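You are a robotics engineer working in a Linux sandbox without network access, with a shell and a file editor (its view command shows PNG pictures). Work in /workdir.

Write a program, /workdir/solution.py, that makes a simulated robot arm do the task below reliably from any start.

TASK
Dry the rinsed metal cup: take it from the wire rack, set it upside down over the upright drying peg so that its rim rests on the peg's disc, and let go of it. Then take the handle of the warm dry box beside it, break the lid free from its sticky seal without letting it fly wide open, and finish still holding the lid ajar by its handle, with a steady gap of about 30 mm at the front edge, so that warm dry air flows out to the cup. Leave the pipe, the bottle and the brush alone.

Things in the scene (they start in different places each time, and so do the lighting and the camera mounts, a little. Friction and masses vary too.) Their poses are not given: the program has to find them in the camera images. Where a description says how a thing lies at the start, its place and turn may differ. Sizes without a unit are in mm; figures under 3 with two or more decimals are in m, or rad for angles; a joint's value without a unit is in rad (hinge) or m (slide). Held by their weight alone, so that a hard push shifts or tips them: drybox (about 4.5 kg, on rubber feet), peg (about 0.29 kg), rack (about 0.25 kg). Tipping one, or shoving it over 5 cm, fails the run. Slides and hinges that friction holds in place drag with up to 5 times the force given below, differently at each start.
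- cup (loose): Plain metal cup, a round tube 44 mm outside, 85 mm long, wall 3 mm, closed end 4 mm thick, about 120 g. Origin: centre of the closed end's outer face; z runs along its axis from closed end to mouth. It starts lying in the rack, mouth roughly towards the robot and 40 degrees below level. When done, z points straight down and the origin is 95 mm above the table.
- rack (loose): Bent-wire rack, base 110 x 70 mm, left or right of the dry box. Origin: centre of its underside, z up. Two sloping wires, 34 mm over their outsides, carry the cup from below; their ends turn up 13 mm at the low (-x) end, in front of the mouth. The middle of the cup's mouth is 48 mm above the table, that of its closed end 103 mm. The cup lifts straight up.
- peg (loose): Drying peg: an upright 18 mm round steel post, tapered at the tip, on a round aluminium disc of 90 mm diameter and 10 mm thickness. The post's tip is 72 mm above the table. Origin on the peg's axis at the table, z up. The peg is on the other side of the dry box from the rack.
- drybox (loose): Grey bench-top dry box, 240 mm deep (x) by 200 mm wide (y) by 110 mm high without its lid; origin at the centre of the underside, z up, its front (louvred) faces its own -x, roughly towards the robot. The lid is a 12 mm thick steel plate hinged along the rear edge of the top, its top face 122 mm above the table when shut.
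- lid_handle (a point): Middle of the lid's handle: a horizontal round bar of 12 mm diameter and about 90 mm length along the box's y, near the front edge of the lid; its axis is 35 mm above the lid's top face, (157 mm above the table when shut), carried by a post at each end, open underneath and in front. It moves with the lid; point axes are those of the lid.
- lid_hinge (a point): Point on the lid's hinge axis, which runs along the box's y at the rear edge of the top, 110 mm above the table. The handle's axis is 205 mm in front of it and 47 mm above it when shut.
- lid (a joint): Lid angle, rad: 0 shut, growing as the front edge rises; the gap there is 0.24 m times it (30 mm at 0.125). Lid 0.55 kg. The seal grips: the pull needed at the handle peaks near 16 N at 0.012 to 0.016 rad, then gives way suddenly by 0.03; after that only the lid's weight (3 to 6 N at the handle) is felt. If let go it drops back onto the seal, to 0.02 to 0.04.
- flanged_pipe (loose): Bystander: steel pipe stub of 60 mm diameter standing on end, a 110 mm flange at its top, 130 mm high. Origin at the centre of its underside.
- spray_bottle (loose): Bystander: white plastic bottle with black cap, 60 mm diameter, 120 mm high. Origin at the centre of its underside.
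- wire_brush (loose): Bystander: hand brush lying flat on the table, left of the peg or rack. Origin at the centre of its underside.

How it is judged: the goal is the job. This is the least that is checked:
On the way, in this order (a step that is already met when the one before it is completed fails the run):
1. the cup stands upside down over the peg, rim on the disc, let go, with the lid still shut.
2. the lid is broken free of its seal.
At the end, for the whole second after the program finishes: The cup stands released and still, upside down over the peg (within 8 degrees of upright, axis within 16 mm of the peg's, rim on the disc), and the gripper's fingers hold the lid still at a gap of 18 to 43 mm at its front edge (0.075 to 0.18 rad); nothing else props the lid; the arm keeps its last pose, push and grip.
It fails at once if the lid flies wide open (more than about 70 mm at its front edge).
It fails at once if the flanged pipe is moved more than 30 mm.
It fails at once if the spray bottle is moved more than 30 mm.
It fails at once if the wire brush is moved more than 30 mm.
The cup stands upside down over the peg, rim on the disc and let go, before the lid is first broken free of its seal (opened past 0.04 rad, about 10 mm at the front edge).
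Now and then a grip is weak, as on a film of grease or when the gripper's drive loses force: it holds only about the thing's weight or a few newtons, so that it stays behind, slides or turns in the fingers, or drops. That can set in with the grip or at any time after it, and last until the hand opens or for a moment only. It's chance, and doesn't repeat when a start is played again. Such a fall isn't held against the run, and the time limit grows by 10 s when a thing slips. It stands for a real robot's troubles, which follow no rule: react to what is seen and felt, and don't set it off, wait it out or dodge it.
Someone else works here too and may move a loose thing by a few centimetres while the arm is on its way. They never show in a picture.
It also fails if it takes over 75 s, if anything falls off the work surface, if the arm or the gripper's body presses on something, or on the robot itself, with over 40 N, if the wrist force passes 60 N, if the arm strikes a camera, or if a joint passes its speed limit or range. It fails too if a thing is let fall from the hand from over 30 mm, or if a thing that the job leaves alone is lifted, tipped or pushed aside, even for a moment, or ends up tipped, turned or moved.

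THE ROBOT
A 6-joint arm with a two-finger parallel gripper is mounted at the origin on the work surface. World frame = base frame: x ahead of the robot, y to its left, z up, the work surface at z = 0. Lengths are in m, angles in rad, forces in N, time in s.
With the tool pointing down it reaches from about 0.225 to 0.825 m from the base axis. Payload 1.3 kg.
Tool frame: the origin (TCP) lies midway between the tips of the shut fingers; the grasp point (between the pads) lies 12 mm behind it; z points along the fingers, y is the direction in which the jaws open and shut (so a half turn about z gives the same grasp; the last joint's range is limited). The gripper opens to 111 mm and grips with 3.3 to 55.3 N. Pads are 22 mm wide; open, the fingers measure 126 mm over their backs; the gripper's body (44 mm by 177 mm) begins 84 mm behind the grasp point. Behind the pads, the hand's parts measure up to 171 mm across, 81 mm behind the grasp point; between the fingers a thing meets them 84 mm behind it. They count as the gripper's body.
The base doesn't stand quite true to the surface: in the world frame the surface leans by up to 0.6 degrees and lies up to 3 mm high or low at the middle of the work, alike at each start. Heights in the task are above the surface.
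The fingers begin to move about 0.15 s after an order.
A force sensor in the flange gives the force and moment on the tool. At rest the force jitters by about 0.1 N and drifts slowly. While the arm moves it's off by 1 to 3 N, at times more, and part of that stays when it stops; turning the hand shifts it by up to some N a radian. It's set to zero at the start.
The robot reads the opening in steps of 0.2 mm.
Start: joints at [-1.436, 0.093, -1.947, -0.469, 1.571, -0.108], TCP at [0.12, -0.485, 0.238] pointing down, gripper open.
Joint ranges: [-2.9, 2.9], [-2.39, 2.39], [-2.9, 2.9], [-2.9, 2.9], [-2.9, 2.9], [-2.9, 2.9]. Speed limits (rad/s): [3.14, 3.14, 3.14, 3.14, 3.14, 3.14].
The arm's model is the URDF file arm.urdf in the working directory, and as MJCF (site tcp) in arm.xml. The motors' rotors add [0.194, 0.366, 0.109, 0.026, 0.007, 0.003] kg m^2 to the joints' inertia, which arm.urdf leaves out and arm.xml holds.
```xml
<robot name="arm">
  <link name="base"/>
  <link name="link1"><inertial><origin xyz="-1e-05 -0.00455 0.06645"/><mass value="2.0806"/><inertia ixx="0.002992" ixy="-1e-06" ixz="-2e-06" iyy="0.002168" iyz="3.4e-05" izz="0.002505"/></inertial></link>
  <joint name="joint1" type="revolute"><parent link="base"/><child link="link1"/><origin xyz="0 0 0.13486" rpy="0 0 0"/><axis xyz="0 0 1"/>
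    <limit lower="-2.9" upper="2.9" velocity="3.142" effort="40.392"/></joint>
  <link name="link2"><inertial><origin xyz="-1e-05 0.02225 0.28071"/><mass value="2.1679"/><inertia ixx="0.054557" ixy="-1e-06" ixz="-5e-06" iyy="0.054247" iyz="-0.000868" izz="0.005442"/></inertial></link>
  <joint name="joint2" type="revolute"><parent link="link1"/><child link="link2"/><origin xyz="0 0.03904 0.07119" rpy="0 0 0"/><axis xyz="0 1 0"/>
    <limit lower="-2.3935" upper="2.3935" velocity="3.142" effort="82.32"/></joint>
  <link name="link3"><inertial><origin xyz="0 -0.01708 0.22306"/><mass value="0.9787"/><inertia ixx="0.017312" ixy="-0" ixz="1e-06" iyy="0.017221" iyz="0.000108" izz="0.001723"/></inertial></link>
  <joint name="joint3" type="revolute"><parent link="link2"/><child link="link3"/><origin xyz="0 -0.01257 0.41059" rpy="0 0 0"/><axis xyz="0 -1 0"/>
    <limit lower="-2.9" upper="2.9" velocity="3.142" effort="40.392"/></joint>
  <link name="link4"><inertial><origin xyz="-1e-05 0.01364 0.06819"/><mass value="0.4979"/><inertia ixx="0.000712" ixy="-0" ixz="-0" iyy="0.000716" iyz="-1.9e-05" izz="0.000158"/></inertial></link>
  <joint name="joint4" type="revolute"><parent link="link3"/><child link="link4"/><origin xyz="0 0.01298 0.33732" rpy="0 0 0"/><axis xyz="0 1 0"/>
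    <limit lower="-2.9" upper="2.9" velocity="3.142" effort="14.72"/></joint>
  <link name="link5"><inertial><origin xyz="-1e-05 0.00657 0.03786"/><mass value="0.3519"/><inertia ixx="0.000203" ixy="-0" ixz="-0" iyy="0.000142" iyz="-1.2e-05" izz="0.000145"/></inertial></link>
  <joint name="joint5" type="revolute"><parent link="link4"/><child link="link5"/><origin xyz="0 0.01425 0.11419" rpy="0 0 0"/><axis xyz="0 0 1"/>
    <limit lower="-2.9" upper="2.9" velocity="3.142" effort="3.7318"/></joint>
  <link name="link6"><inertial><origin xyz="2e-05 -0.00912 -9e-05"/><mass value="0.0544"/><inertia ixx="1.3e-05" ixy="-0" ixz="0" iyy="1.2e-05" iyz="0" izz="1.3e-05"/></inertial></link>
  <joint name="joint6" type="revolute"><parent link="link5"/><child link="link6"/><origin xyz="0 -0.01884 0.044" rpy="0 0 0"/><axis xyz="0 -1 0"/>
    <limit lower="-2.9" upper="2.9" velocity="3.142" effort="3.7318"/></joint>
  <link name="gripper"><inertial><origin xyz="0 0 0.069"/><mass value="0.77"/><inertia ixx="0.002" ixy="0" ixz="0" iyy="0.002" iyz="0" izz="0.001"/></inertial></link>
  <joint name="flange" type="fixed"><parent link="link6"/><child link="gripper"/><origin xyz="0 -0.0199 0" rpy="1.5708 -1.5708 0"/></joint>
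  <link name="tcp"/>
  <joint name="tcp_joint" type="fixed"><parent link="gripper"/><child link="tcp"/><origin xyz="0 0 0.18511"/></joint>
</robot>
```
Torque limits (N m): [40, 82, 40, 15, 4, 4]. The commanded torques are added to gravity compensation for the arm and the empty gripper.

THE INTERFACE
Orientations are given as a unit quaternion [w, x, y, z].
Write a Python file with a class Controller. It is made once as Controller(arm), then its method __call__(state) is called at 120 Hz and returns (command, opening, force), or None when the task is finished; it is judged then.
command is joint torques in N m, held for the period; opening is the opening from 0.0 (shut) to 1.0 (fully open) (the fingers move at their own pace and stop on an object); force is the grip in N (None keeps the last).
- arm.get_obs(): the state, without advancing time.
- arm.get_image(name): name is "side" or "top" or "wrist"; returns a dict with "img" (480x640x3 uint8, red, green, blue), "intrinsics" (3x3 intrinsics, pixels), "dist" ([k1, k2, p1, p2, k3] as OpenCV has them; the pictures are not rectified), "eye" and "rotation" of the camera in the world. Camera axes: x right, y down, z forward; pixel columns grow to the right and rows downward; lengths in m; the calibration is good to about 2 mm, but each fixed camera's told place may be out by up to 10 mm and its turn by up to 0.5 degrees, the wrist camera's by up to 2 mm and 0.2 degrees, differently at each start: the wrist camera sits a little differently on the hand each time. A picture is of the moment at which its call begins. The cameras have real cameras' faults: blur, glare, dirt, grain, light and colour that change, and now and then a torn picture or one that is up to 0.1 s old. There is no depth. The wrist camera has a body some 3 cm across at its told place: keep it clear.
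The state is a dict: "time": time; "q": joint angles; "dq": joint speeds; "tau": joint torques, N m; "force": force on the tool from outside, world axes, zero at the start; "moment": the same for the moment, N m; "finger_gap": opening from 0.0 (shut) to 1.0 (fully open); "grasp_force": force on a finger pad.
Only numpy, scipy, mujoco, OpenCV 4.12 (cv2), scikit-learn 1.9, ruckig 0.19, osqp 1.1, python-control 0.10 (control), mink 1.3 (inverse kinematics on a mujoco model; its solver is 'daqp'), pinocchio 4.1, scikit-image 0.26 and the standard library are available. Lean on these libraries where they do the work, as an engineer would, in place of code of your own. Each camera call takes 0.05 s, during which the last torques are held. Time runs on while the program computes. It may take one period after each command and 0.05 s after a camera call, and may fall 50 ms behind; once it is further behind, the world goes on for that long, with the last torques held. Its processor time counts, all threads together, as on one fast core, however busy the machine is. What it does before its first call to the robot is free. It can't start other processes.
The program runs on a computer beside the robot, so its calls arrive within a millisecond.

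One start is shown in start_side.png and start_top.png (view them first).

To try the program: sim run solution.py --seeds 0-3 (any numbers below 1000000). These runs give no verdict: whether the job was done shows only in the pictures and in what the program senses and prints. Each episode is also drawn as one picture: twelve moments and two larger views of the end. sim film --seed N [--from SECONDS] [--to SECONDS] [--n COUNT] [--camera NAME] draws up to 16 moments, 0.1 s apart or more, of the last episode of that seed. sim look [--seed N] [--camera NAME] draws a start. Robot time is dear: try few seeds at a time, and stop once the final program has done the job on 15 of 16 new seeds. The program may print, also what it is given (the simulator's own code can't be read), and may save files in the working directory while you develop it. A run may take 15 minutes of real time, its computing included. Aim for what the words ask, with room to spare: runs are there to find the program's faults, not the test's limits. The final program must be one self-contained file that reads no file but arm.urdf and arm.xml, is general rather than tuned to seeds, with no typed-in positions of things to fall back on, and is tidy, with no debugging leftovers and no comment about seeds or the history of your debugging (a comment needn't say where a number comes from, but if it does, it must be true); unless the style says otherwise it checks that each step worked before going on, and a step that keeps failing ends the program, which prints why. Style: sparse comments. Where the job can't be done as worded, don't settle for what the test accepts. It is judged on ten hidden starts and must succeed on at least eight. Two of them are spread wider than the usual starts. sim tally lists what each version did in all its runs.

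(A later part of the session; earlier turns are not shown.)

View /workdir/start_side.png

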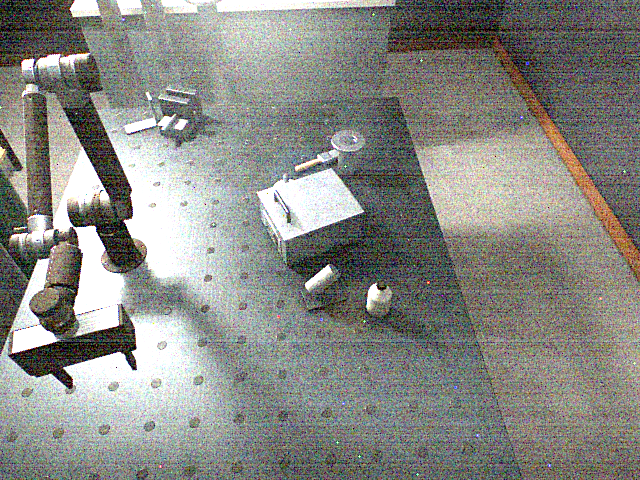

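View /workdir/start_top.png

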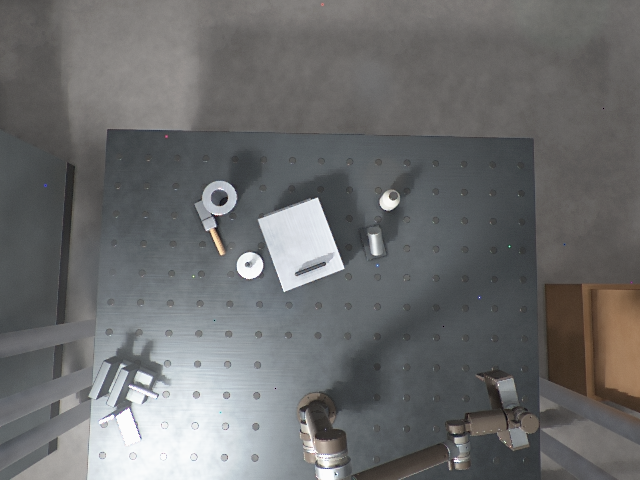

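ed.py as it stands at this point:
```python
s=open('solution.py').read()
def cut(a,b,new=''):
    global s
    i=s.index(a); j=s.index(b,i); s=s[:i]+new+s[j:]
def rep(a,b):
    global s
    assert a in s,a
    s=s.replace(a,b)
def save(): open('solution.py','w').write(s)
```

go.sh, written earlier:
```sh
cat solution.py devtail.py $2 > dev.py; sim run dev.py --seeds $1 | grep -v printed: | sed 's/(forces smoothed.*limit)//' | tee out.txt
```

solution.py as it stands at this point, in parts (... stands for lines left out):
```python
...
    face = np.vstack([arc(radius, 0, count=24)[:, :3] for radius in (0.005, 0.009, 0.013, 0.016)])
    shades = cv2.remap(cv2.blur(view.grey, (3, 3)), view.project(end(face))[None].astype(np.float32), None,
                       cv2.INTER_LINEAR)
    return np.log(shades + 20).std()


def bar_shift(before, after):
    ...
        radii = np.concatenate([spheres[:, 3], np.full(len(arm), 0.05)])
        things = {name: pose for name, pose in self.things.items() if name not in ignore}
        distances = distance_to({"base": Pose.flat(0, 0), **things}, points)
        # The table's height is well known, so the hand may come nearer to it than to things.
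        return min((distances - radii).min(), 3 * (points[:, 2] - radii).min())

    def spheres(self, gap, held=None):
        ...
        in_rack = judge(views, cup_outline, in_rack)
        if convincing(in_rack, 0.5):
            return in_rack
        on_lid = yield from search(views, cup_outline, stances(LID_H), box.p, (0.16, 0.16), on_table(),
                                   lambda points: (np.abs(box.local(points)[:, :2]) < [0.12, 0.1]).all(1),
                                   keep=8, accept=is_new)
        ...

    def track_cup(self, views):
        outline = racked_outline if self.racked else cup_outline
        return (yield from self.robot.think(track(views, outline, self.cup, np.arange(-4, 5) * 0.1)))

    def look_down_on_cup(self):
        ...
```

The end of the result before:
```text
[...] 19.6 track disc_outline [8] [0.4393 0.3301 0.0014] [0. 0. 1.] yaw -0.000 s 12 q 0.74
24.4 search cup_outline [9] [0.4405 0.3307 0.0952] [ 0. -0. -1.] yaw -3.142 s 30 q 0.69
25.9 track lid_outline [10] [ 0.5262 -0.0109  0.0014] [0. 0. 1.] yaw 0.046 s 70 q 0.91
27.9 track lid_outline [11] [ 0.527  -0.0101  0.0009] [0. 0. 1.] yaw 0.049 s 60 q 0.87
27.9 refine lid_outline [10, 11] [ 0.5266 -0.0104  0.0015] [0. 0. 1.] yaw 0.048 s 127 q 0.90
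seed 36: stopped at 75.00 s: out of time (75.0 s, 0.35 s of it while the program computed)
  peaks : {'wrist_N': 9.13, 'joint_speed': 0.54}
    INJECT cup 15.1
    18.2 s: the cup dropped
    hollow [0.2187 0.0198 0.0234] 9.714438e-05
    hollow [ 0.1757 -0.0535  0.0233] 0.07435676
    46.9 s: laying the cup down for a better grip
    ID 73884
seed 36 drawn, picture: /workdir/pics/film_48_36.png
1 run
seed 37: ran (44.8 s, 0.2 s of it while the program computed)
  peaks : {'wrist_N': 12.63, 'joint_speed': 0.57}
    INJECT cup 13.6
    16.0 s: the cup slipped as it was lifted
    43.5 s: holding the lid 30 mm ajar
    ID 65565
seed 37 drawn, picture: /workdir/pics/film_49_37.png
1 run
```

```bash
cd /workdir; python show.py 73884 8 16 | tail -n +13
```

View /workdir/m.png

```text
13.7 refine held_outline [6] [0.5623 0.241  0.1252] [-0.7273  0.2531 -0.638 ] yaw -0.339 s 13 q 0.51
19.7 track racked_outline [8] [0.5681 0.2442 0.102 ] [-0.7191  0.2641 -0.6428] yaw -0.352 s 2 q 0.31
19.8 search cup_outline [8] [ 0.5511 -0.0666  0.1441] [-0.9539 -0.3001  0.    ] yaw 0.305 s 17 q 0.44
20.2 search cup_outline [8] [ 0.6476 -0.1803  0.0132] [-0.8577 -0.5118 -0.0497] yaw 0.538 s 9 q 0.31
21.4 track cup_outline [9] [ 0.5461 -0.0615  0.1441] [-0.9536 -0.301   0.    ] yaw 0.306 s 11 q 0.33
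23.3 track cup_outline [10] [ 0.5706 -0.0516  0.1441] [-0.9507 -0.3101  0.    ] yaw 0.315 s 16 q 0.55
23.3 refine cup_outline [9, 10] [ 0.5734 -0.0513  0.1456] [-0.9505 -0.3024  0.072 ] yaw 0.308 s 23 q 0.39
28.1 track racked_outline [11, 12, 13] [0.5643 0.2443 0.1021] [-0.7225  0.2547 -0.6428] yaw -0.339 s 36 q 0.37
28.3 search cup_outline [11, 12, 13] [0. 0. 0.] [0. 0. 1.] yaw -0.000 s -inf q 0.00
29.8 search cup_outline [11, 12, 13] [0.2266 0.0208 0.0215] [-0.3845 -0.9166  0.1099] yaw 1.174 s 10 q 0.40
34.5 track racked_outline [14, 15, 16] [0.5693 0.2434 0.1022] [-0.721   0.2587 -0.6428] yaw -0.344 s 40 q 0.44
34.6 search cup_outline [14, 15, 16] [0.43   0.086  0.1448] [ 0.3074 -0.9516  0.    ] yaw 1.883 s 35 q 0.54
35.8 search cup_outline [14, 15, 16] [0.2185 0.0213 0.0226] [-0.4592 -0.8879 -0.0286] yaw 1.093 s 66 q 0.58
38.1 track cup_outline [17] [0.2173 0.0215 0.0226] [-0.5143 -0.8571 -0.0286] yaw 1.030 s 31 q 0.57
39.8 track cup_outline [18] [0.2184 0.0188 0.0229] [-0.5102 -0.8596 -0.0286] yaw 1.035 s 44 q 0.81
39.8 refine cup_outline [17, 18] [0.2187 0.0198 0.0234] [-0.5064 -0.8623 -0.0011] yaw 1.040 s 63 q 0.62
41.3 track cup_outline [19] [0.2166 0.0207 0.0236] [-0.5089 -0.8608 -0.0011] yaw 1.037 s 34 q 0.69
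44.1 track cup_outline [20] [0.2181 0.0198 0.0236] [-0.5134 -0.8581 -0.0011] yaw 1.032 s 32 q 0.75
45.9 refine held_outline [21] [0.2169 0.0196 0.0238] [-0.5089 -0.8608 -0.0005] yaw 1.037 s 14 q 0.54
46.9 refine held_outline [22] [0.2165 0.0198 0.051 ] [-0.5098 -0.8603 -0.0003] yaw 1.036 s 15 q 0.56
53.0 track cup_outline [23] [ 0.3037 -0.04    0.0238] [-0.0187  0.9998 -0.0084] yaw -1.552 s 40 q 0.78
56.3 track cup_outline [24] [ 0.3013 -0.0409  0.0229] [-0.0102  0.9999 -0.0084] yaw -1.561 s 19 q 0.60
58.2 refine held_outline [25] [ 0.3028 -0.0397  0.0237] [-0.0186  0.9998 -0.0081] yaw -1.552 s 13 q 0.53
59.1 refine held_outline [26] [ 0.3023 -0.0397  0.0509] [-0.0186  0.9998 -0.009 ] yaw -1.552 s 23 q 0.77
64.0 refine held_outline [27] [ 0.5315 -0.2039  0.191 ] [ 0.0036 -0.     -1.    ] yaw -0.001 s 22 q 0.74
64.0 track peg_outline [27] [ 0.6168 -0.2058 -0.0027] [0. 0. 1.] yaw -0.000 s 35 q 0.79
64.0 track lid_outline [27] [ 0.5582  0.0266 -0.0001] [0. 0. 1.] yaw 0.291 s 17 q 0.76
64.0 track bottle_outline [27] [ 0.6511 -0.445  -0.0002] [0. 0. 1.] yaw -0.000 s 31 q 0.83
65.5 refine held_outline [28] [ 0.6176 -0.2049  0.1776] [-0.0049 -0.0047 -1.    ] yaw 0.003 s 22 q 0.75
65.5 track disc_outline [28] [ 0.6165 -0.2059 -0.0027] [0. 0. 1.] yaw -0.000 s 7 q 0.63
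69.8 search cup_outline [29] [ 0.6198 -0.2088  0.0914] [ 0. -0. -1.] yaw -3.142 s 28 q 0.68
71.2 track lid_outline [30] [0.5583 0.0263 0.0003] [0. 0. 1.] yaw 0.310 s 71 q 0.91
73.0 track lid_outline [31] [ 0.5565  0.0258 -0.0003] [0. 0. 1.] yaw 0.309 s 57 q 0.84
73.0 refine lid_outline [30, 31] [ 0.5571  0.026  -0.0013] [0. 0. 1.] yaw 0.309 s 123 q 0.87
```

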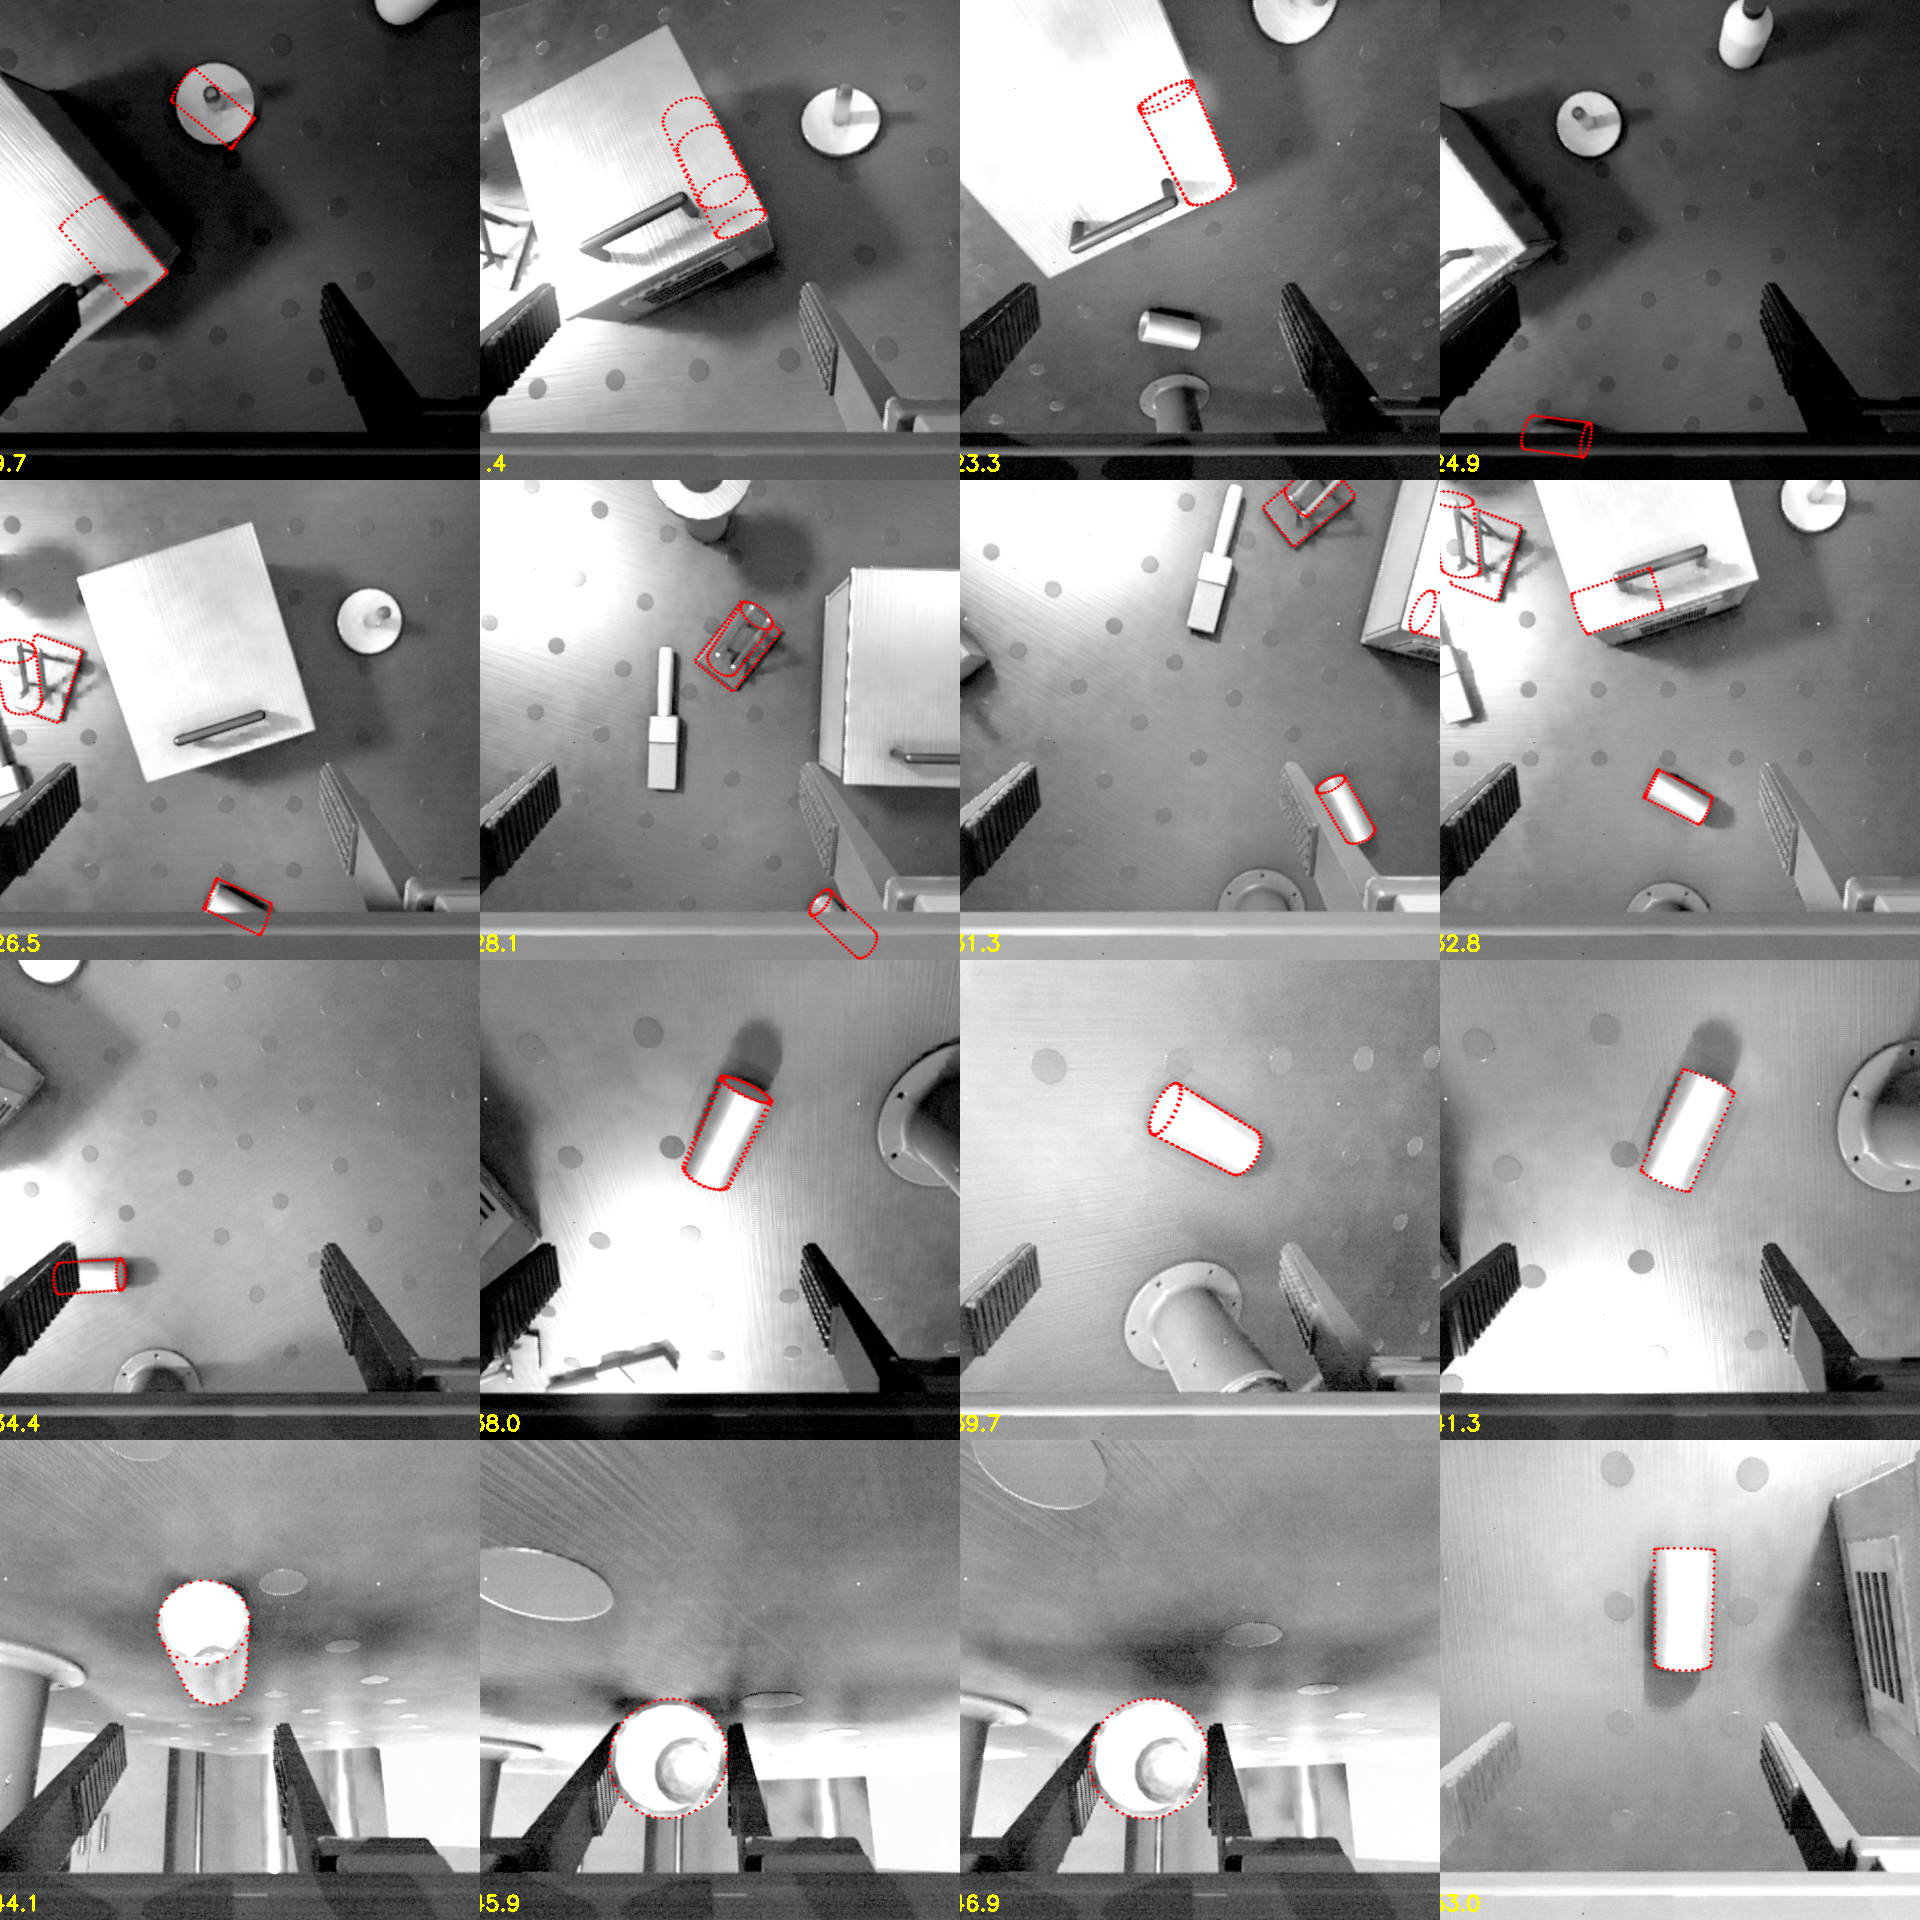

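```bash
cd /workdir; python - <<'E'
from ed import *
rep('''        # The table's height is well known, so the hand may come nearer to it than to things.
        return min((distances - radii).min(), 3 * (points[:, 2] - radii).min())''','''        # The fingers (the small spheres) have to come nearer to the table than the rest.
        return min((distances - radii).min(), (np.where(radii < 0.009, 3, 0.7) * (points[:, 2] - radii)).min())''')
rep("    return np.log(shades + 20).std()\n","    # A burnt-out end tells nothing, and gets a middling value.\n    return max(np.log(shades + 20).std(), 0.12 * (shades > 245).mean())\n")
rep('''        on_lid = yield from search''','''        for view, side in product(views, (-1, 1)):
            view.hide(box(corners((-0.126, 0.126), (0.098 * side, 0.106 * side), [LID_H])))
            view.hide(box(corners((0.118 * side, 0.126 * side), (-0.106, 0.106), [LID_H])))
        on_lid = yield from search''')
rep('''        return (yield from self.robot.think(track(views, outline, self.cup''','''        return (yield from self.robot.think(track(views, outline, self.cup''')
save()
E
python -m pyflakes solution.py; awk 'length>120' solution.py; wc -l solution.py; sed -n '/the job$/,$p' solution.py | head -330
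```

```bash
cd /workdir; sed -n '/the job$/,$p' solution.py | tail -n +331; echo '["cup",2.9,0.5]' > inj.json; bash go.sh 36 inj.py
```

```text
1273 solution.py
# ---------------------------------------------------------------- the job

UPRIGHT = [Pose.flat(0, 0)]
OUTLINES = {"box": lid_outline, "pipe": pipe_outline, "peg": peg_outline, "bottle": bottle_outline,
            "brush": brush_outline}
ANY_WAY = np.diag([0.02, 0.02, 0.01, 0.2, 0.2, 0.2])
OTHER_END = Pose(CUP_L * Z, DOWN)
CUP_HULL = np.vstack([arc(CUP_R + 0.002, z, count=16)[:, :3] for z in (-0.001, CUP_L + 0.001)])


def convincing(fit, quality=0.4):
    return fit.quality > quality and fit.score > 10


def apart(a, b):
    return np.linalg.norm((a.p - b.p)[:2])


def track(views, outline, pose, turns=(0,)):
    """Find a thing again that may have been shifted by a few centimetres."""
    stances = [Pose(pose.p[2] * Z, rot(turn * Z) @ pose.R) for turn in turns]
    freedom = on_table(0.3 * (len(turns) > 1), 0.001)
    stayed = yield from refine(views, outline, pose, freedom)
    moved = yield from search(views, outline, stances, pose.p, (0.08, 0.08), freedom, keep=3)
    return moved if moved.score > stayed.score + 3 else stayed


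def hollowness(views, end):
    """How unevenly an end of the cup is shaded: the closed end is flat, the mouth shows the curved inside."""
    view = min(views, key=lambda view: unit(end.local(view.camera.p))[2])
    face = np.vstack([arc(radius, 0, count=24)[:, :3] for radius in (0.005, 0.009, 0.013, 0.016)])
    shades = cv2.remap(cv2.blur(view.grey, (3, 3)), view.project(end(face))[None].astype(np.float32), None,
                       cv2.INTER_LINEAR)
    # A burnt-out end tells nothing, and gets a middling value.
    return max(np.log(shades + 20).std(), 0.12 * (shades > 245).mean())


def bar_shift(before, after):
    """How many pixels the end of the gripped handle has moved, and how many a metre up the fingers would make."""
    end, higher = before.project(before.tool([[0.045, 0, -0.017], [0.045, 0, -0.018]]))
    patch, window = (cv2.getRectSubPix(np.sqrt(view.grey + 20), (size, size), tuple(end))
                     for view, size in ((before, 31), (after, 61)))
    likeness = cv2.matchTemplate(window, patch, cv2.TM_CCOEFF_NORMED)
    likeness = cv2.resize(likeness, None, fx=5, fy=5, interpolation=cv2.INTER_CUBIC)
    return (np.array(cv2.minMaxLoc(likeness)[3]) - len(likeness) // 2) / 5, (higher - end) / 0.001


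def hide_thing(views, name, pose):
    for centre, half in SOLIDS[name]:
        if len(half) == 2:
            hull = np.vstack([arc(half[0] + 0.003, z, count=16)[:, :3] for z in (-half[1], half[1])])
        else:
            hull = corners(*((-size - 0.002, size + 0.002) for size in half))
        for view in views:
            if view.sees(pose(centre), 200):
                view.hide(pose(hull + centre))


class Job:
    def __init__(self, robot):
        self.robot, self.kin = robot, robot.kin
        self.things = {}
        self.cup = None
        self.racked = True
        self.held = None
        self.first_views = []
        self.handle_grip = None
        self.shut = None

    def run(self):
        yield from self.retry("finding the things", self.survey, 3)
        yield from self.retry("standing the cup over the peg", self.dry_cup, 5)
        yield from self.retry("holding the lid ajar", self.open_lid, 5)

    def retry(self, what, step, tries):
        for attempt in range(tries):
            try:
                return (yield from step(attempt))
            except Setback as why:
                print(f"{self.robot.time:.1f} s: {why}")
        raise Failure(f"{what} failed {tries} times")

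    # ---- getting about

    def clearance(self, q, spheres, ignore=()):
        arm = self.kin.arm_points(q)
        points = np.vstack([self.kin.tool(q)(spheres[:, :3]), arm])
        radii = np.concatenate([spheres[:, 3], np.full(len(arm), 0.05)])
        things = {name: pose for name, pose in self.things.items() if name not in ignore}
        distances = distance_to({"base": Pose.flat(0, 0), **things}, points)
        # The fingers (the small spheres) have to come nearer to the table than the rest.
        return min((distances - radii).min(), (np.where(radii < 0.009, 3, 0.7) * (points[:, 2] - radii)).min())

    def spheres(self, gap, held=None):
        return hand_spheres(gap, self.robot.camera, held)

    def route(self, goal):
        """The lowest arch from the present joint angles to the goal that keeps clear of everything."""
        start = self.robot.target
        ends = self.kin.tool(start), self.kin.tool(goal)
        if not self.things:
            return BPoly(np.array([start, goal])[:, None], [0, 1])
        spheres = self.spheres(max(self.robot.gap, self.robot.opening), self.held)
        room = [self.clearance(q, spheres) - 0.003 for q in (start, goal)]
        for height in (0, *np.arange(0.2, 0.45, 0.04)):
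            a, b = (self.kin.nearest(end.shifted(max(0, height - end.p[2]) * Z), q)
                    for end, q in zip(ends, (start, goal)))
            path = BPoly(np.array([start, a, a, b, b, goal] if height else [start, goal])[:, None], [0, 1])
            for q in path(np.linspace(0, 1, 25)[1:-1]):
                yield
                p = self.kin.tool(q).p
                wanted = min(0.035, *(r + 0.2 * np.linalg.norm(p - end.p) for r, end in zip(room, ends)))
                if self.clearance(q, spheres) < wanted:
                    break
            else:
                return path
        raise Setback("found no clear way for the arm")

    def travel(self, goal):
        path = yield from self.robot.think(self.route(goal))
        qs = path(np.linspace(0, 1, 13))
        length = np.linalg.norm(np.diff([self.kin.tool(q).p for q in qs], axis=0), axis=1).sum()
        swing = np.abs(np.diff(qs, axis=0)).max() * 12
        yield from self.robot.follow(path, max(0.5, 2.3 * np.sqrt(length), 1.15 * swing))

    def look_at(self, point, offset):
        """A picture of the point, taken from about the given offset from it."""
        yield from self.travel((yield from self.robot.think(self.viewpoint(point, offset))))
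        return (yield from self.robot.look())

    def viewpoint(self, point, offset):
        camera, spheres = self.robot.camera, self.spheres(STROKE, self.held)
        easy = 0.55 * unit(point * [1, 1, 0]) + 0.5 * Z
        for share, turn in product(np.linspace(0, 1, 11), (0, -0.8, 0.8, -1.6, 1.6)):
            eye = (1 - share) * (point + offset) + share * easy
            R = rot((bearing(point) + turn) * Z) @ DOWN
            R = Rotation.align_vectors(point - eye, R @ camera.R @ [0, -0.17, 1])[0].as_matrix() @ R
            q = self.kin.solve(Pose(eye - R @ camera.p, R))
            if q is not None and self.clearance(q, spheres) > 0.04:
                return q
            yield
        raise Setback("found no place to look from")

    # ---- finding things

    def overview(self, stations):
        views = []
        if abs(self.robot.target[0] - stations[0][0]) > abs(self.robot.target[0] - stations[-1][0]):
            stations = stations[::-1]
        for angle, reach in stations:
            goal = Pose(rot(angle * Z) @ [reach, 0, 0.39], rot(0.6 * angle * Z) @ rot(-0.22 * Y) @ DOWN)
            yield from self.travel(self.kin.solve(goal))
            views.append((yield from self.robot.look()))
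        return views

    def survey(self, attempt):
        self.things = {}
        spread, reach = [(0.48, 0.48), (0.55, 0.58), (0.7, 0.38)][attempt]
        self.first_views += yield from self.overview([(-spread, reach + 0.01), (0, 0.47), (spread, reach + 0.03)])
        yield from self.robot.think(self.find_things(copy.deepcopy(self.first_views)))
        if not attempt and not self.things.keys() >= {"pipe", "bottle"}:
            raise Setback("did not see both the pipe and the bottle")

    def find_things(self, views):
        stances = [Pose.flat(0, 0, yaw=yaw) for yaw in np.arange(-1.2, 1.21, 0.06)]
        box = yield from search(views[-2:-1], lid_outline, stances, WORK_AREA[0], (0.2, 0.28), on_table())
        box = yield from refine(views, lid_outline, box, on_table())
        if not convincing(box):
            raise Setback("did not find the dry box")
        self.things["box"] = box
        hide_thing(views, "box", box)
        for name in ("pipe", "peg", "bottle"):
            fit = yield from search(views, OUTLINES[name], UPRIGHT, *WORK_AREA, on_table(0), self.vacant)
            if convincing(fit, 0.45):
                self.things[name] = fit
                hide_thing(views, name, fit)
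        if "peg" not in self.things:
            raise Setback("did not find the peg")
        left = max(views, key=lambda view: view.camera.p[1])
        stances = [Pose.flat(0, 0, yaw=yaw) for yaw in np.arange(0, 2 * np.pi, 0.1)]
        brush = yield from search([left], brush_outline, stances, *WORK_AREA, on_table(),
                                  lambda points: self.vacant(points) & (points[:, 1] > box.p[1] + 0.15))
        if convincing(brush, 0.58):
            self.things["brush"] = brush
            hide_thing(views, "brush", brush)
        peg_side = self.things["peg"].p[1] - box.p[1]
        stances = [Pose.flat(0, 0, yaw=yaw) @ RACKED for yaw in np.arange(-1.35, 1.36, 0.135)]
        cup = yield from search(views, racked_outline, stances, *WORK_AREA, on_table(), keep=10,
                                allowed=lambda points: self.vacant(points) & ((points[:, 1] - box.p[1]) * peg_side < 0))
        if not convincing(cup, 0.3):
            raise Setback("did not find the cup")
        self.note_cup(cup)

    def vacant(self, points):
        return distance_to(self.things, points) > 0.015

    def note_cup(self, cup):
        self.cup = cup
        if self.racked:
            self.things["rack"] = cup @ RACKED.inv()

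    def refresh(self, view, names=("box", "pipe", "bottle")):
        """Notice obstacles in the picture that someone has moved."""
        for name in names:
            if name in self.things and view.sees(self.things[name].p + 0.1 * Z, 100):
                turns = np.arange(-3, 4) * 0.06 if name == "box" else (0,)
                fit = yield from track([view], OUTLINES[name], self.things[name], turns)
                if convincing(fit, 0.6) and fit.score > 20 and apart(fit, self.things[name]) > 0.006:
                    self.things[name] = fit

    # ---- the cup

    def dry_cup(self, attempt):
        if attempt and self.held is None:
            yield from self.find_cup()
            if self.seated():
                return
        for _ in range(3):
            if self.held is None:
                yield from self.pick()
            if (yield from self.robot.think(self.best_set_down(self.held))).goal:
                break
            print(f"{self.robot.time:.1f} s: laying the cup down for a better grip")
            yield from self.lay_down()
        else:
            raise Setback("found no grip from which the cup can be stood on the peg")
        yield from self.place()
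        yield from self.check_placed()

    def find_cup(self):
        """Find the cup again, however it lies: first where it was last known, then further afield."""
        self.robot.opening = STROKE
        if self.racked:
            fit = yield from self.track_cup([(yield from self.look_down_on_cup())])
            if convincing(fit, 0.45):
                return self.note_cup(fit)
        last = self.cup(CUP_L / 2 * Z) * [1, 1, 0]
        for stations in (None, [(-0.55, 0.49), (0, 0.47), (0.55, 0.49)], [(-0.9, 0.3), (0, 0.3), (0.9, 0.3)],
                         [(-0.95, 0.55), (-0.3, 0.65), (0.3, 0.65), (0.95, 0.55)]):
            if stations:
                views = yield from self.overview(stations)
            else:
                views = [(yield from self.look_at(last, 0.48 * Z))]
            guess = yield from self.robot.think(self.spot_cup(views))
            if convincing(guess, 0.42) and (yield from self.inspect_cup(guess)):
                return
        raise Failure("the cup is nowhere to be seen")

    def spot_cup(self, views):
        box, area = self.things["box"], ((0.5, 0), (0.4, 0.72))

        def stances(level):
            lying = [cup_stance(yaw, 0, level + CUP_R) for yaw in np.arange(0, np.pi, np.pi / 20)]
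            return [cup_stance(0, np.pi / 2, level + CUP_L / 2 + 0.004), *lying]

        def is_new(fit):
            return judge(self.first_views, cup_outline, fit).quality < 0.6 * fit.quality

        for name in self.things.keys() & {"pipe", "bottle", "brush"}:
            hide_thing(views, name, self.things[name])
        in_rack = yield from track(views, racked_outline, self.things["rack"] @ RACKED, np.arange(-2, 3) * 0.12)
        in_rack = judge(views, cup_outline, in_rack)
        if convincing(in_rack, 0.5):
            return in_rack
        for view, side in product(views, (-1, 1)):
            view.hide(box(corners((-0.126, 0.126), (0.098 * side, 0.106 * side), [LID_H])))
            view.hide(box(corners((0.118 * side, 0.126 * side), (-0.106, 0.106), [LID_H])))
        on_lid = yield from search(views, cup_outline, stances(LID_H), box.p, (0.16, 0.16), on_table(),
                                   lambda points: (np.abs(box.local(points)[:, :2]) < [0.12, 0.1]).all(1),
                                   keep=8, accept=is_new)
        hide_thing(views, "box", box)
        loose = yield from search(views, cup_outline, stances(0), *area, ANY_WAY,
                                  lambda points: distance_to({"rack": self.things["rack"]}, points) > 0.005,
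                                  keep=10, accept=is_new)
        return best_of([in_rack, on_lid, loose])

    def inspect_cup(self, cup):
        """Confirm a guess from beyond both of its ends, and tell the mouth from the closed end."""
        axis = cup.R[:, 2]
        along = unit(axis * [1, 1, 0] if abs(axis[2]) < 0.9 else np.cross(Z, cup.p))
        along *= np.sign(along @ (self.robot.tool.p - cup.p))
        views = []
        for side in (1, -1):
            views.append((yield from self.look_at(cup(CUP_L / 2 * Z), 0.3 * Z + 0.15 * side * along)))
            cup = yield from self.robot.think(track(views[-1:], cup_outline, cup, np.arange(-2, 3) * 0.12))
            if cup.quality < 0.3:
                return False
        cup = yield from self.robot.think(refine(views, cup_outline, cup, ANY_WAY, (12, 9, 6, 4, 3, 2, 2)))
        if not convincing(cup, 0.42):
            return False
        ends = [cup, cup @ OTHER_END]
        if abs(cup.R[2, 2]) > 0.35:
            cup = max(ends, key=lambda end: end.p[2])
        else:
            cup = min(ends, key=lambda end: hollowness(views, end))
        racked = self.things["rack"] @ RACKED
        self.racked = apart(cup, racked) < 0.06 and abs(cup.p[2] - racked.p[2]) < 0.006 and \
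            abs(cup.R[2, 2] - racked.R[2, 2]) < 0.1
        slope = CUP_SLOPE if self.racked else np.arcsin(-cup.R[2, 2])
        self.note_cup(cup_stance(bearing(-cup.R[:, 2]), slope, 0).shifted(cup(CUP_L / 2 * Z)))
        return True

    def rate(self, goal, lead_in, spheres, ignore=()):
        """The goal as an option, with a merit for room and an easy posture along the lead-in."""
        q = self.kin.solve(goal)
        start = None if q is None else self.kin.solve(lead_in, q)
        if start is None:
            return Option()
        room = min(self.clearance(at, spheres, ignore) for at in (q, (q + start) / 2, start))
        if room < 0.002:
            return Option()
        strain = 0.1 * (q[4] - np.pi / 2) ** 2 + 0.08 * q[5] ** 2 + 0.2 * (start[2] + 1.6) ** 4
        return Option(np.log(min(room, 0.03)) - strain, goal, start)

    def best_set_down(self, held):
        peg, spheres, best = self.things["peg"], self.spheres(CUP_OPENING), Option()
        for yaw in np.arange(0, 2 * np.pi, np.pi / 12) if held.R[2, 2] > 0.3 else []:
            goal = Pose(peg.p + (DISC_H + CUP_L) * Z, rot(yaw * Z) @ DOWN) @ held.inv()
            best = max(best, self.rate(goal, goal.shifted(0.085 * Z), spheres, ("peg",)))
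            yield
        return best

    def best_grasp(self, cup, lean, flip, station=0.024):
        """The best grasp with the fingers leaning by the given angle from the cup's axis."""
        axis, spheres, best = cup.R[:, 2], self.spheres(CUP_OPENING), Option()
        ups = [rot(yaw * Z) @ X for yaw in np.arange(0, 2 * np.pi, np.pi / 6)] if axis[2] < -0.95 else [Z]
        for up in ups:
            side = unit(np.cross(up, axis))
            z = rot(lean * side) @ axis
            goal = Pose(cup(station * Z) + (PAD + 0.002) * z,
```

```text
                        np.column_stack([np.cross(flip * side, z), flip * side, z]))
            best = max(best, self.rate(goal, self.before(goal), spheres, ("rack",) if self.racked else ()))
            yield
        return best

    def plan_grasp(self):
        """A grasp that also suits the peg, or failing that any grasp."""
        best = Option()
        for lean, flip in product(np.radians(np.arange(10, 66, 7.5)), (1, -1)):
            option = yield from self.best_grasp(self.cup, lean, flip)
            if option.goal:
                option.merit += (yield from self.best_set_down(option.goal.inv() @ self.cup)).merit
                option.merit -= (lean - 0.7) ** 2 + 0.3 * (flip < 0)
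                best = max(best, option)
        if not best.goal:
            for station, lean, flip in product((0.04, 0.02, 0.065), np.radians([90, 70, 110, 45]), (1, -1)):
                best = max(best, (yield from self.best_grasp(self.cup, lean, flip, station)))
        if not best.goal:
            raise Setback("found no clear grasp on the cup")
        return best.goal, best.start

    def plan_lay_down(self):
        """A clear place near the hand where the held cup can lie, and be taken again by its closed end."""
        spots = corners(np.arange(0.3, 0.66, 0.05), np.arange(-0.5, 0.51, 0.05), [0.0])
        spots = spots[distance_to(self.things, spots) > 0.1]
        spheres, best = self.spheres(CUP_OPENING), Option()
        for spot in spots[np.linalg.norm(spots - self.robot.tool.p, axis=1).argsort()][:40]:
            for yaw in np.arange(0, 2 * np.pi, np.pi / 6):
                cup = cup_stance(yaw, 0, CUP_R).shifted(spot)
                roll = bearing(-cup.R[2]) - bearing(self.held.R[2])
                goal = cup @ Pose.flat(0, 0, yaw=roll) @ self.held.inv()
                option = self.rate(goal, goal.shifted(0.05 * Z), spheres)
                yield
                if option.goal:
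                    option.merit += (yield from self.best_grasp(cup, np.radians(50), 1)).merit
                    best = max(best, option)
            if best.merit > 2 * np.log(0.01):
                break
        if not best.goal:
            raise Failure("there is no room to lay the cup down")
        return best

    def lay_down(self):
        self.racked = False
        option = yield from self.robot.think(self.plan_lay_down())
        yield from self.travel(option.start)
        yield from self.robot.settle()
        yield from self.touch_down(option.goal, 0.8)
        yield from self.release_cup()

    def touch_down(self, goal, duration):
        if not (yield from self.robot.slide(goal.shifted(0.005 * Z), duration, 6)):
            yield from self.robot.slide(goal.shifted(-0.015 * Z), 1.0, 4.5)
        yield from self.check_held()

    def release_cup(self):
        self.cup, self.racked = self.robot.last_grip @ self.held, False
        yield from self.let_go(CUP_OPENING)

    @staticmethod
    def before(grasp):
        return grasp.shifted(0.05 * Z - 0.03 * grasp.R[:, 2])

    def track_cup(self, views):
        outline = racked_outline if self.racked else cup_outline
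        return (yield from self.robot.think(track(views, outline, self.cup, np.arange(-4, 5) * 0.1)))

    def look_down_on_cup(self):
        self.robot.opening = STROKE
        return (yield from self.look_at(self.cup(CUP_L / 2 * Z), 0.3 * Z + 0.03 * self.cup.R[:, 2]))

    def pick(self):
        robot = self.robot
        for _ in range(4):
            above = yield from self.look_down_on_cup()
            fit = yield from self.track_cup([above])
            if not convincing(fit, 0.3):
                raise Setback("the cup is not where it was seen")
            self.note_cup(fit)
            yield from robot.think(self.refresh(above, ("box", "pipe", "bottle", "peg")))
            grasp, before = yield from robot.think(self.plan_grasp())
            robot.opening = CUP_OPENING
            yield from self.travel(before)
            near = yield from robot.look()
            fit = yield from self.track_cup([near])
            if not convincing(fit) or apart(fit, self.cup) < 0.008:
                break
            print(f"{robot.time:.1f} s: the cup has been moved")
            self.note_cup(fit)
        else:
            raise Setback("the cup does not stay put")
        if self.racked:
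            fit = yield from robot.think(refine([above, near], racked_outline, self.cup, on_table()))
            grasp = fit @ self.cup.inv() @ grasp
            self.note_cup(fit)
        if (yield from robot.slide(grasp, 1.0, 10)):
            yield from self.let_go(CUP_OPENING)
            raise Setback("touched something on the way to the cup")
        if not (yield from robot.close(2 * CUP_R, CUP_GRIP)):
            yield from self.let_go(CUP_OPENING)
            self.racked = False
            raise Setback("the fingers missed the cup")
        self.held = robot.tool.inv() @ self.cup
        yield from robot.think(self.measure_slip((yield from robot.look())))
        yield from robot.slide(grasp.shifted(0.027 * Z), 0.6)
        view = yield from robot.look()
        slip = yield from robot.think(self.measure_slip(view))
        if slip > 0.005 or not robot.grips(2 * CUP_R):
            if not robot.empty():
                sunk = (grasp @ self.held)(CUP_L / 2 * Z)[2] - self.cup(CUP_L / 2 * Z)[2]
                yield from robot.slide(grasp.shifted(np.clip(-sunk, 0, 0.027) * Z), 0.6, 6)
            yield from self.let_go(CUP_OPENING)
            raise Setback("the cup slipped as it was lifted")
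        if not self.racked and judge([view], bore_outline, view.tool @ self.held).quality > 0.35:
            self.held = self.held @ OTHER_END

    def measure_slip(self, view):
        """Update where the cup sits between the pads, and return how far it has moved."""
        tool = view.tool
        cup = tool @ self.held
        x, y, z = tool.R.T
        freedom = np.array([[*0.01 * x, 0, 0, 0], [*0.002 * y, 0, 0, 0], [*0.005 * z, 0, 0, 0], [0, 0, 0, *0.04 * y]])
        fit = yield from refine([view], held_outline, cup, freedom)
        if fit.quality < 0.45 or np.linalg.norm(fit.p - cup.p) > 0.003:
            ticks = np.arange(-0.02, 0.0201, 0.001)
            offsets, guesses, fits = corners(ticks, [0], ticks) @ tool.R.T, [], []
            for turn in np.arange(-1.2, 1.21, 0.08):
                for sink in (0, 0.025):
                    guess = cup.shifted(sink * cup.R[:, 2]).turned(turn * y, tool(-PAD * Z))
                    scores = view.sweep(held_outline, guess, offsets)
                    guesses.append(Pose(guess.p + offsets[scores.argmax()], guess.R, scores.max()))
                    yield
            for guess in sorted(guesses, key=lambda pose: -pose.score)[:8]:
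                fits.append((yield from refine([view], held_outline, guess, freedom)))
            if best_of(fits).score > fit.score + 6:
                fit = best_of(fits)
        if not convincing(fit):
            return 0.0
        self.held = tool.inv() @ fit
        return np.linalg.norm(fit.p - cup.p)

    def let_go(self, width):
        yield from self.robot.open(width)
        self.held = None
        yield from self.robot.slide(self.before(self.kin.tool(self.robot.target)), 0.7)

    def lookout(self, goal, q):
        """Joint angles near the goal from which the camera sees the peg past the held cup."""
        back = -0.085 * unit(goal.R[:, 0] * [1, 1, 0])
        for rise in np.arange(0.1, 0.24, 0.02):
            q = self.kin.nearest(goal.shifted(back + rise * Z), q)
            if self.clearance(q, self.spheres(2 * CUP_R, self.held)) > 0.03:
                break
        return q

    def check_held(self):
        if self.robot.empty():
            yield from self.release_cup()
            raise Setback("the cup dropped")

    def plan_set_down(self):
        option = yield from self.robot.think(self.best_set_down(self.held))
        if not option.goal:
            raise Setback("there is no room for the hand at the peg")
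        return option.goal, option.start

    def inspect_hand(self, view):
        """Check the cup in the hand and mask it in the picture; True if it has slid."""
        yield from self.check_held()
        slid = (yield from self.robot.think(self.measure_slip(view))) > 0.003
        if slid:
            print(f"{self.robot.time:.1f} s: the cup has slid in the fingers")
        view.hide((view.tool @ self.held)(CUP_HULL))
        return slid

    def sight_peg(self):
        """Find the peg from close by with the cup in hand; True if it has been moved."""
        robot, known = self.robot, self.things["peg"]
        offsets = [0.4 * Z, 0.42 * Z - 0.12 * unit(known.p)]
        if self.held.R[2, 2] > np.cos(0.9):
            yield from self.travel(self.lookout(*(yield from self.plan_set_down())))
            offsets.insert(0, None)
        for offset in offsets:
            view = yield from (robot.look() if offset is None else self.look_at(known.p, offset))
            yield from self.inspect_hand(view)
            peg = yield from robot.think(track([view], peg_outline, known))
            if convincing(peg, 0.45):
                self.things["peg"] = peg
                yield from robot.think(self.refresh(view))
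                return apart(peg, known) > 0.006
        raise Failure("the peg is no longer to be seen")

    def place(self):
        robot, caught = self.robot, 0
        for _ in range(4):
            if (yield from self.sight_peg()):
                print(f"{robot.time:.1f} s: the peg has been moved")
                caught = 0
            # A cup that has turned a little in the fingers looks the same, so a miss is followed by a nudge.
            nudge = (0, 0.009, -0.009, 0)[caught]
            goal = yield from self.hover(nudge)
            view = yield from robot.look()
            slid = yield from self.inspect_hand(view)
            peg = yield from robot.think(track([view], disc_outline, self.things["peg"]))
            if peg.quality > 0.6 and peg.score > 8 and apart(peg, self.things["peg"]) > 0.006:
                continue
            if slid:
                goal = yield from self.hover(nudge)
                yield from robot.settle()
            yield from self.touch_down(goal, 1.4)
            if robot.tool.p[2] < goal.p[2] + 0.03:
                return (yield from self.release_cup())
            print(f"{robot.time:.1f} s: the cup caught on the peg's tip")
            caught += 1
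            yield from robot.slide(goal.shifted(0.08 * Z), 0.5)
        raise Failure("the cup does not go over the peg")

    def hover(self, nudge):
        goal, q = yield from self.plan_set_down()
        goal = goal.shifted(nudge * unit(goal.R[:, 0] * [1, 1, 0]))
        yield from self.travel(self.kin.nearest(goal.shifted(0.085 * Z), q))
        return goal

    def seated(self):
        peg = self.things["peg"]
        return (apart(self.cup, peg) < 0.014 and self.cup.R[2, 2] < -0.98
                and abs(self.cup.p[2] - peg.p[2] - DISC_H - CUP_L) < 0.007)

    def check_placed(self):
        peg = self.things["peg"]
        outward = unit((peg.p - self.things["box"].p) * [1, 1, 0])
        for turn in (np.pi, 0, np.pi / 2):
            offset = 0.32 * Z + 0.13 * rot(turn * Z) @ outward
            view = yield from self.look_at(peg.p + 0.06 * Z, offset)
            hide_thing([view], "box", self.things["box"])
            expected = Pose(peg.p + (DISC_H + CUP_L) * Z, DOWN)
            self.cup = yield from self.robot.think(
                search([view], cup_outline, [Pose(expected.p[2] * Z, DOWN)], peg.p, (0.02, 0.02), on_table(0),
                       lambda points: np.linalg.norm((points - peg.p)[:, :2], axis=1) < 0.014))
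            if self.cup.quality > 0.43 and self.seated():
                return
        raise Setback("the cup is not seen standing over the peg")

    # ---- the lid

    def approach_handle(self):
        robot, turns = self.robot, np.arange(-5, 6) * 0.05
        for _ in range(3):
            robot.opening = STROKE
            above = yield from self.look_at(self.things["box"](HANDLE + 0.04 * X), 0.3 * Z)
            box = yield from robot.think(track([above], lid_outline, self.things["box"], turns))
            if not convincing(box):
                raise Setback("the dry box is not where it was seen")
            self.things["box"] = box
            grips = [Pose(HANDLE - 0.017 * Z, rot(-0.06 * Y) @ rot(side * np.pi / 2 * Z) @ DOWN) for side in (-1, 1)]
            grip = max(grips, key=lambda grip: (box @ grip).R[:, 0] @ box(HANDLE))
            q = self.kin.solve((box @ grip).shifted(0.06 * Z))
            if q is None:
                raise Failure("the handle is out of reach")
            robot.opening = BAR_OPENING
            yield from self.travel(q)
            near = yield from robot.look()
            fit = yield from robot.think(track([near], lid_outline, box, turns))
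            if not convincing(fit) or np.linalg.norm(fit(HANDLE) - box(HANDLE)) < 0.008:
                self.things["box"] = yield from robot.think(refine([above, near], lid_outline, box, on_table()))
                return self.things["box"] @ grip
            print(f"{robot.time:.1f} s: the dry box has been moved")
        raise Setback("the dry box does not stay put")

    def open_lid(self, attempt):
        robot = self.robot
        grip = self.handle_grip or (yield from self.approach_handle())
        self.handle_grip = None
        yield from robot.settle()
        blocked = yield from robot.slide(grip, 0.9, 10)
        yield from robot.settle()
        rest = robot.force(16)
        # A light grip first, so that the hand centres on the bar without dragging the box.
        if blocked or not (yield from robot.close(BAR_D, 8.0)):
            yield from self.let_go(BAR_OPENING)
            raise Setback("the fingers missed the handle")
        yield from robot.lift(0, 0.3, rest)
        robot.grip = BAR_GRIP
        yield from robot.lift(0, 0.4, rest)
        self.handle_grip = grip
        if not (yield from self.raise_lid(rest)):
            if robot.touches(BAR_D):
                yield from robot.lift(grip.p[2] - robot.tool.p[2], 1.2, rest, self.slant(),
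                                      lambda: robot.force()[2] - rest[2] > 4)
            yield from self.let_go(BAR_OPENING)
            raise Setback("the lid is not held ajar; the handle may have slipped")

    def slant(self):
        chord = self.things["box"].R @ (rot(AJAR * Y) - np.eye(3)) @ (HANDLE - HINGE)
        return chord / chord[2] - Z

    def raise_lid(self, rest):
        """Pull slowly through the seal. While the bar stays put in the fingers, the hand's rise gives the gap."""
        robot = self.robot
        gripped = yield from robot.look()
        self.shut = self.shut or gripped
        shift, per_metre = bar_shift(self.shut, gripped)
        ahead = np.clip(gripped.tool.p[2] - self.shut.tool.p[2] + shift[0] / per_metre[0], 0, 0.007)
        height = gripped.tool.p[2] - ahead + AJAR * LEVER
        # The first stage is shorter than the fingers' bite, so a slip is seen before they come off the bar.
        for goal, duration in [(gripped.tool.p[2] + 0.011, 1.6), (height, 1.2)] + 3 * [(height, 0.5)]:
            if not (yield from robot.lift(goal - robot.tool.p[2], duration, rest, self.slant(),
                                          lambda: not robot.grips(BAR_D))):
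                return False
            yield from robot.lift(0, 0.3, rest)
            yield from robot.wait(0.2)
            view = yield from robot.look()
            if np.linalg.norm(bar_shift(gripped, view)[0]) > 1.8 or not robot.grips(BAR_D):
                return False
            error = view.tool.p[2] - height
            if abs(error) < 0.0018 and rest[2] - robot.force(16)[2] < 15:
                print(f"{robot.time:.1f} s: holding the lid {240 * (AJAR + error / LEVER):.0f} mm ajar")
                return True
        return False


class Controller:
    def __init__(self, arm):
        self.robot = Robot(arm)
        self.steps = Job(self.robot).run()

    def __call__(self, state):
        self.robot.sense(state)
        try:
            next(self.steps)
        except StopIteration:
            return None
        except Failure as why:
            print(f"{self.robot.time:.1f} s: stopping: {why}")
            return None
        return self.robot.command()
seed 36: ran (52.58 s, 0.6 s of it while the program computed)
  peaks : {'wrist_N': 12.17, 'joint_speed': 0.54}
    INJECT cup 15.3
    18.5 s: the cup dropped
    hollow [ 0.3073 -0.3481  0.0206] 0.04984924
    hollow [ 0.3763 -0.3977  0.0205] 0.10820655
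    51.3 s: holding the lid 32 mm ajar
    ID 73884
seed 36 drawn, picture: /workdir/pics/film_50_36.png
1 run
```

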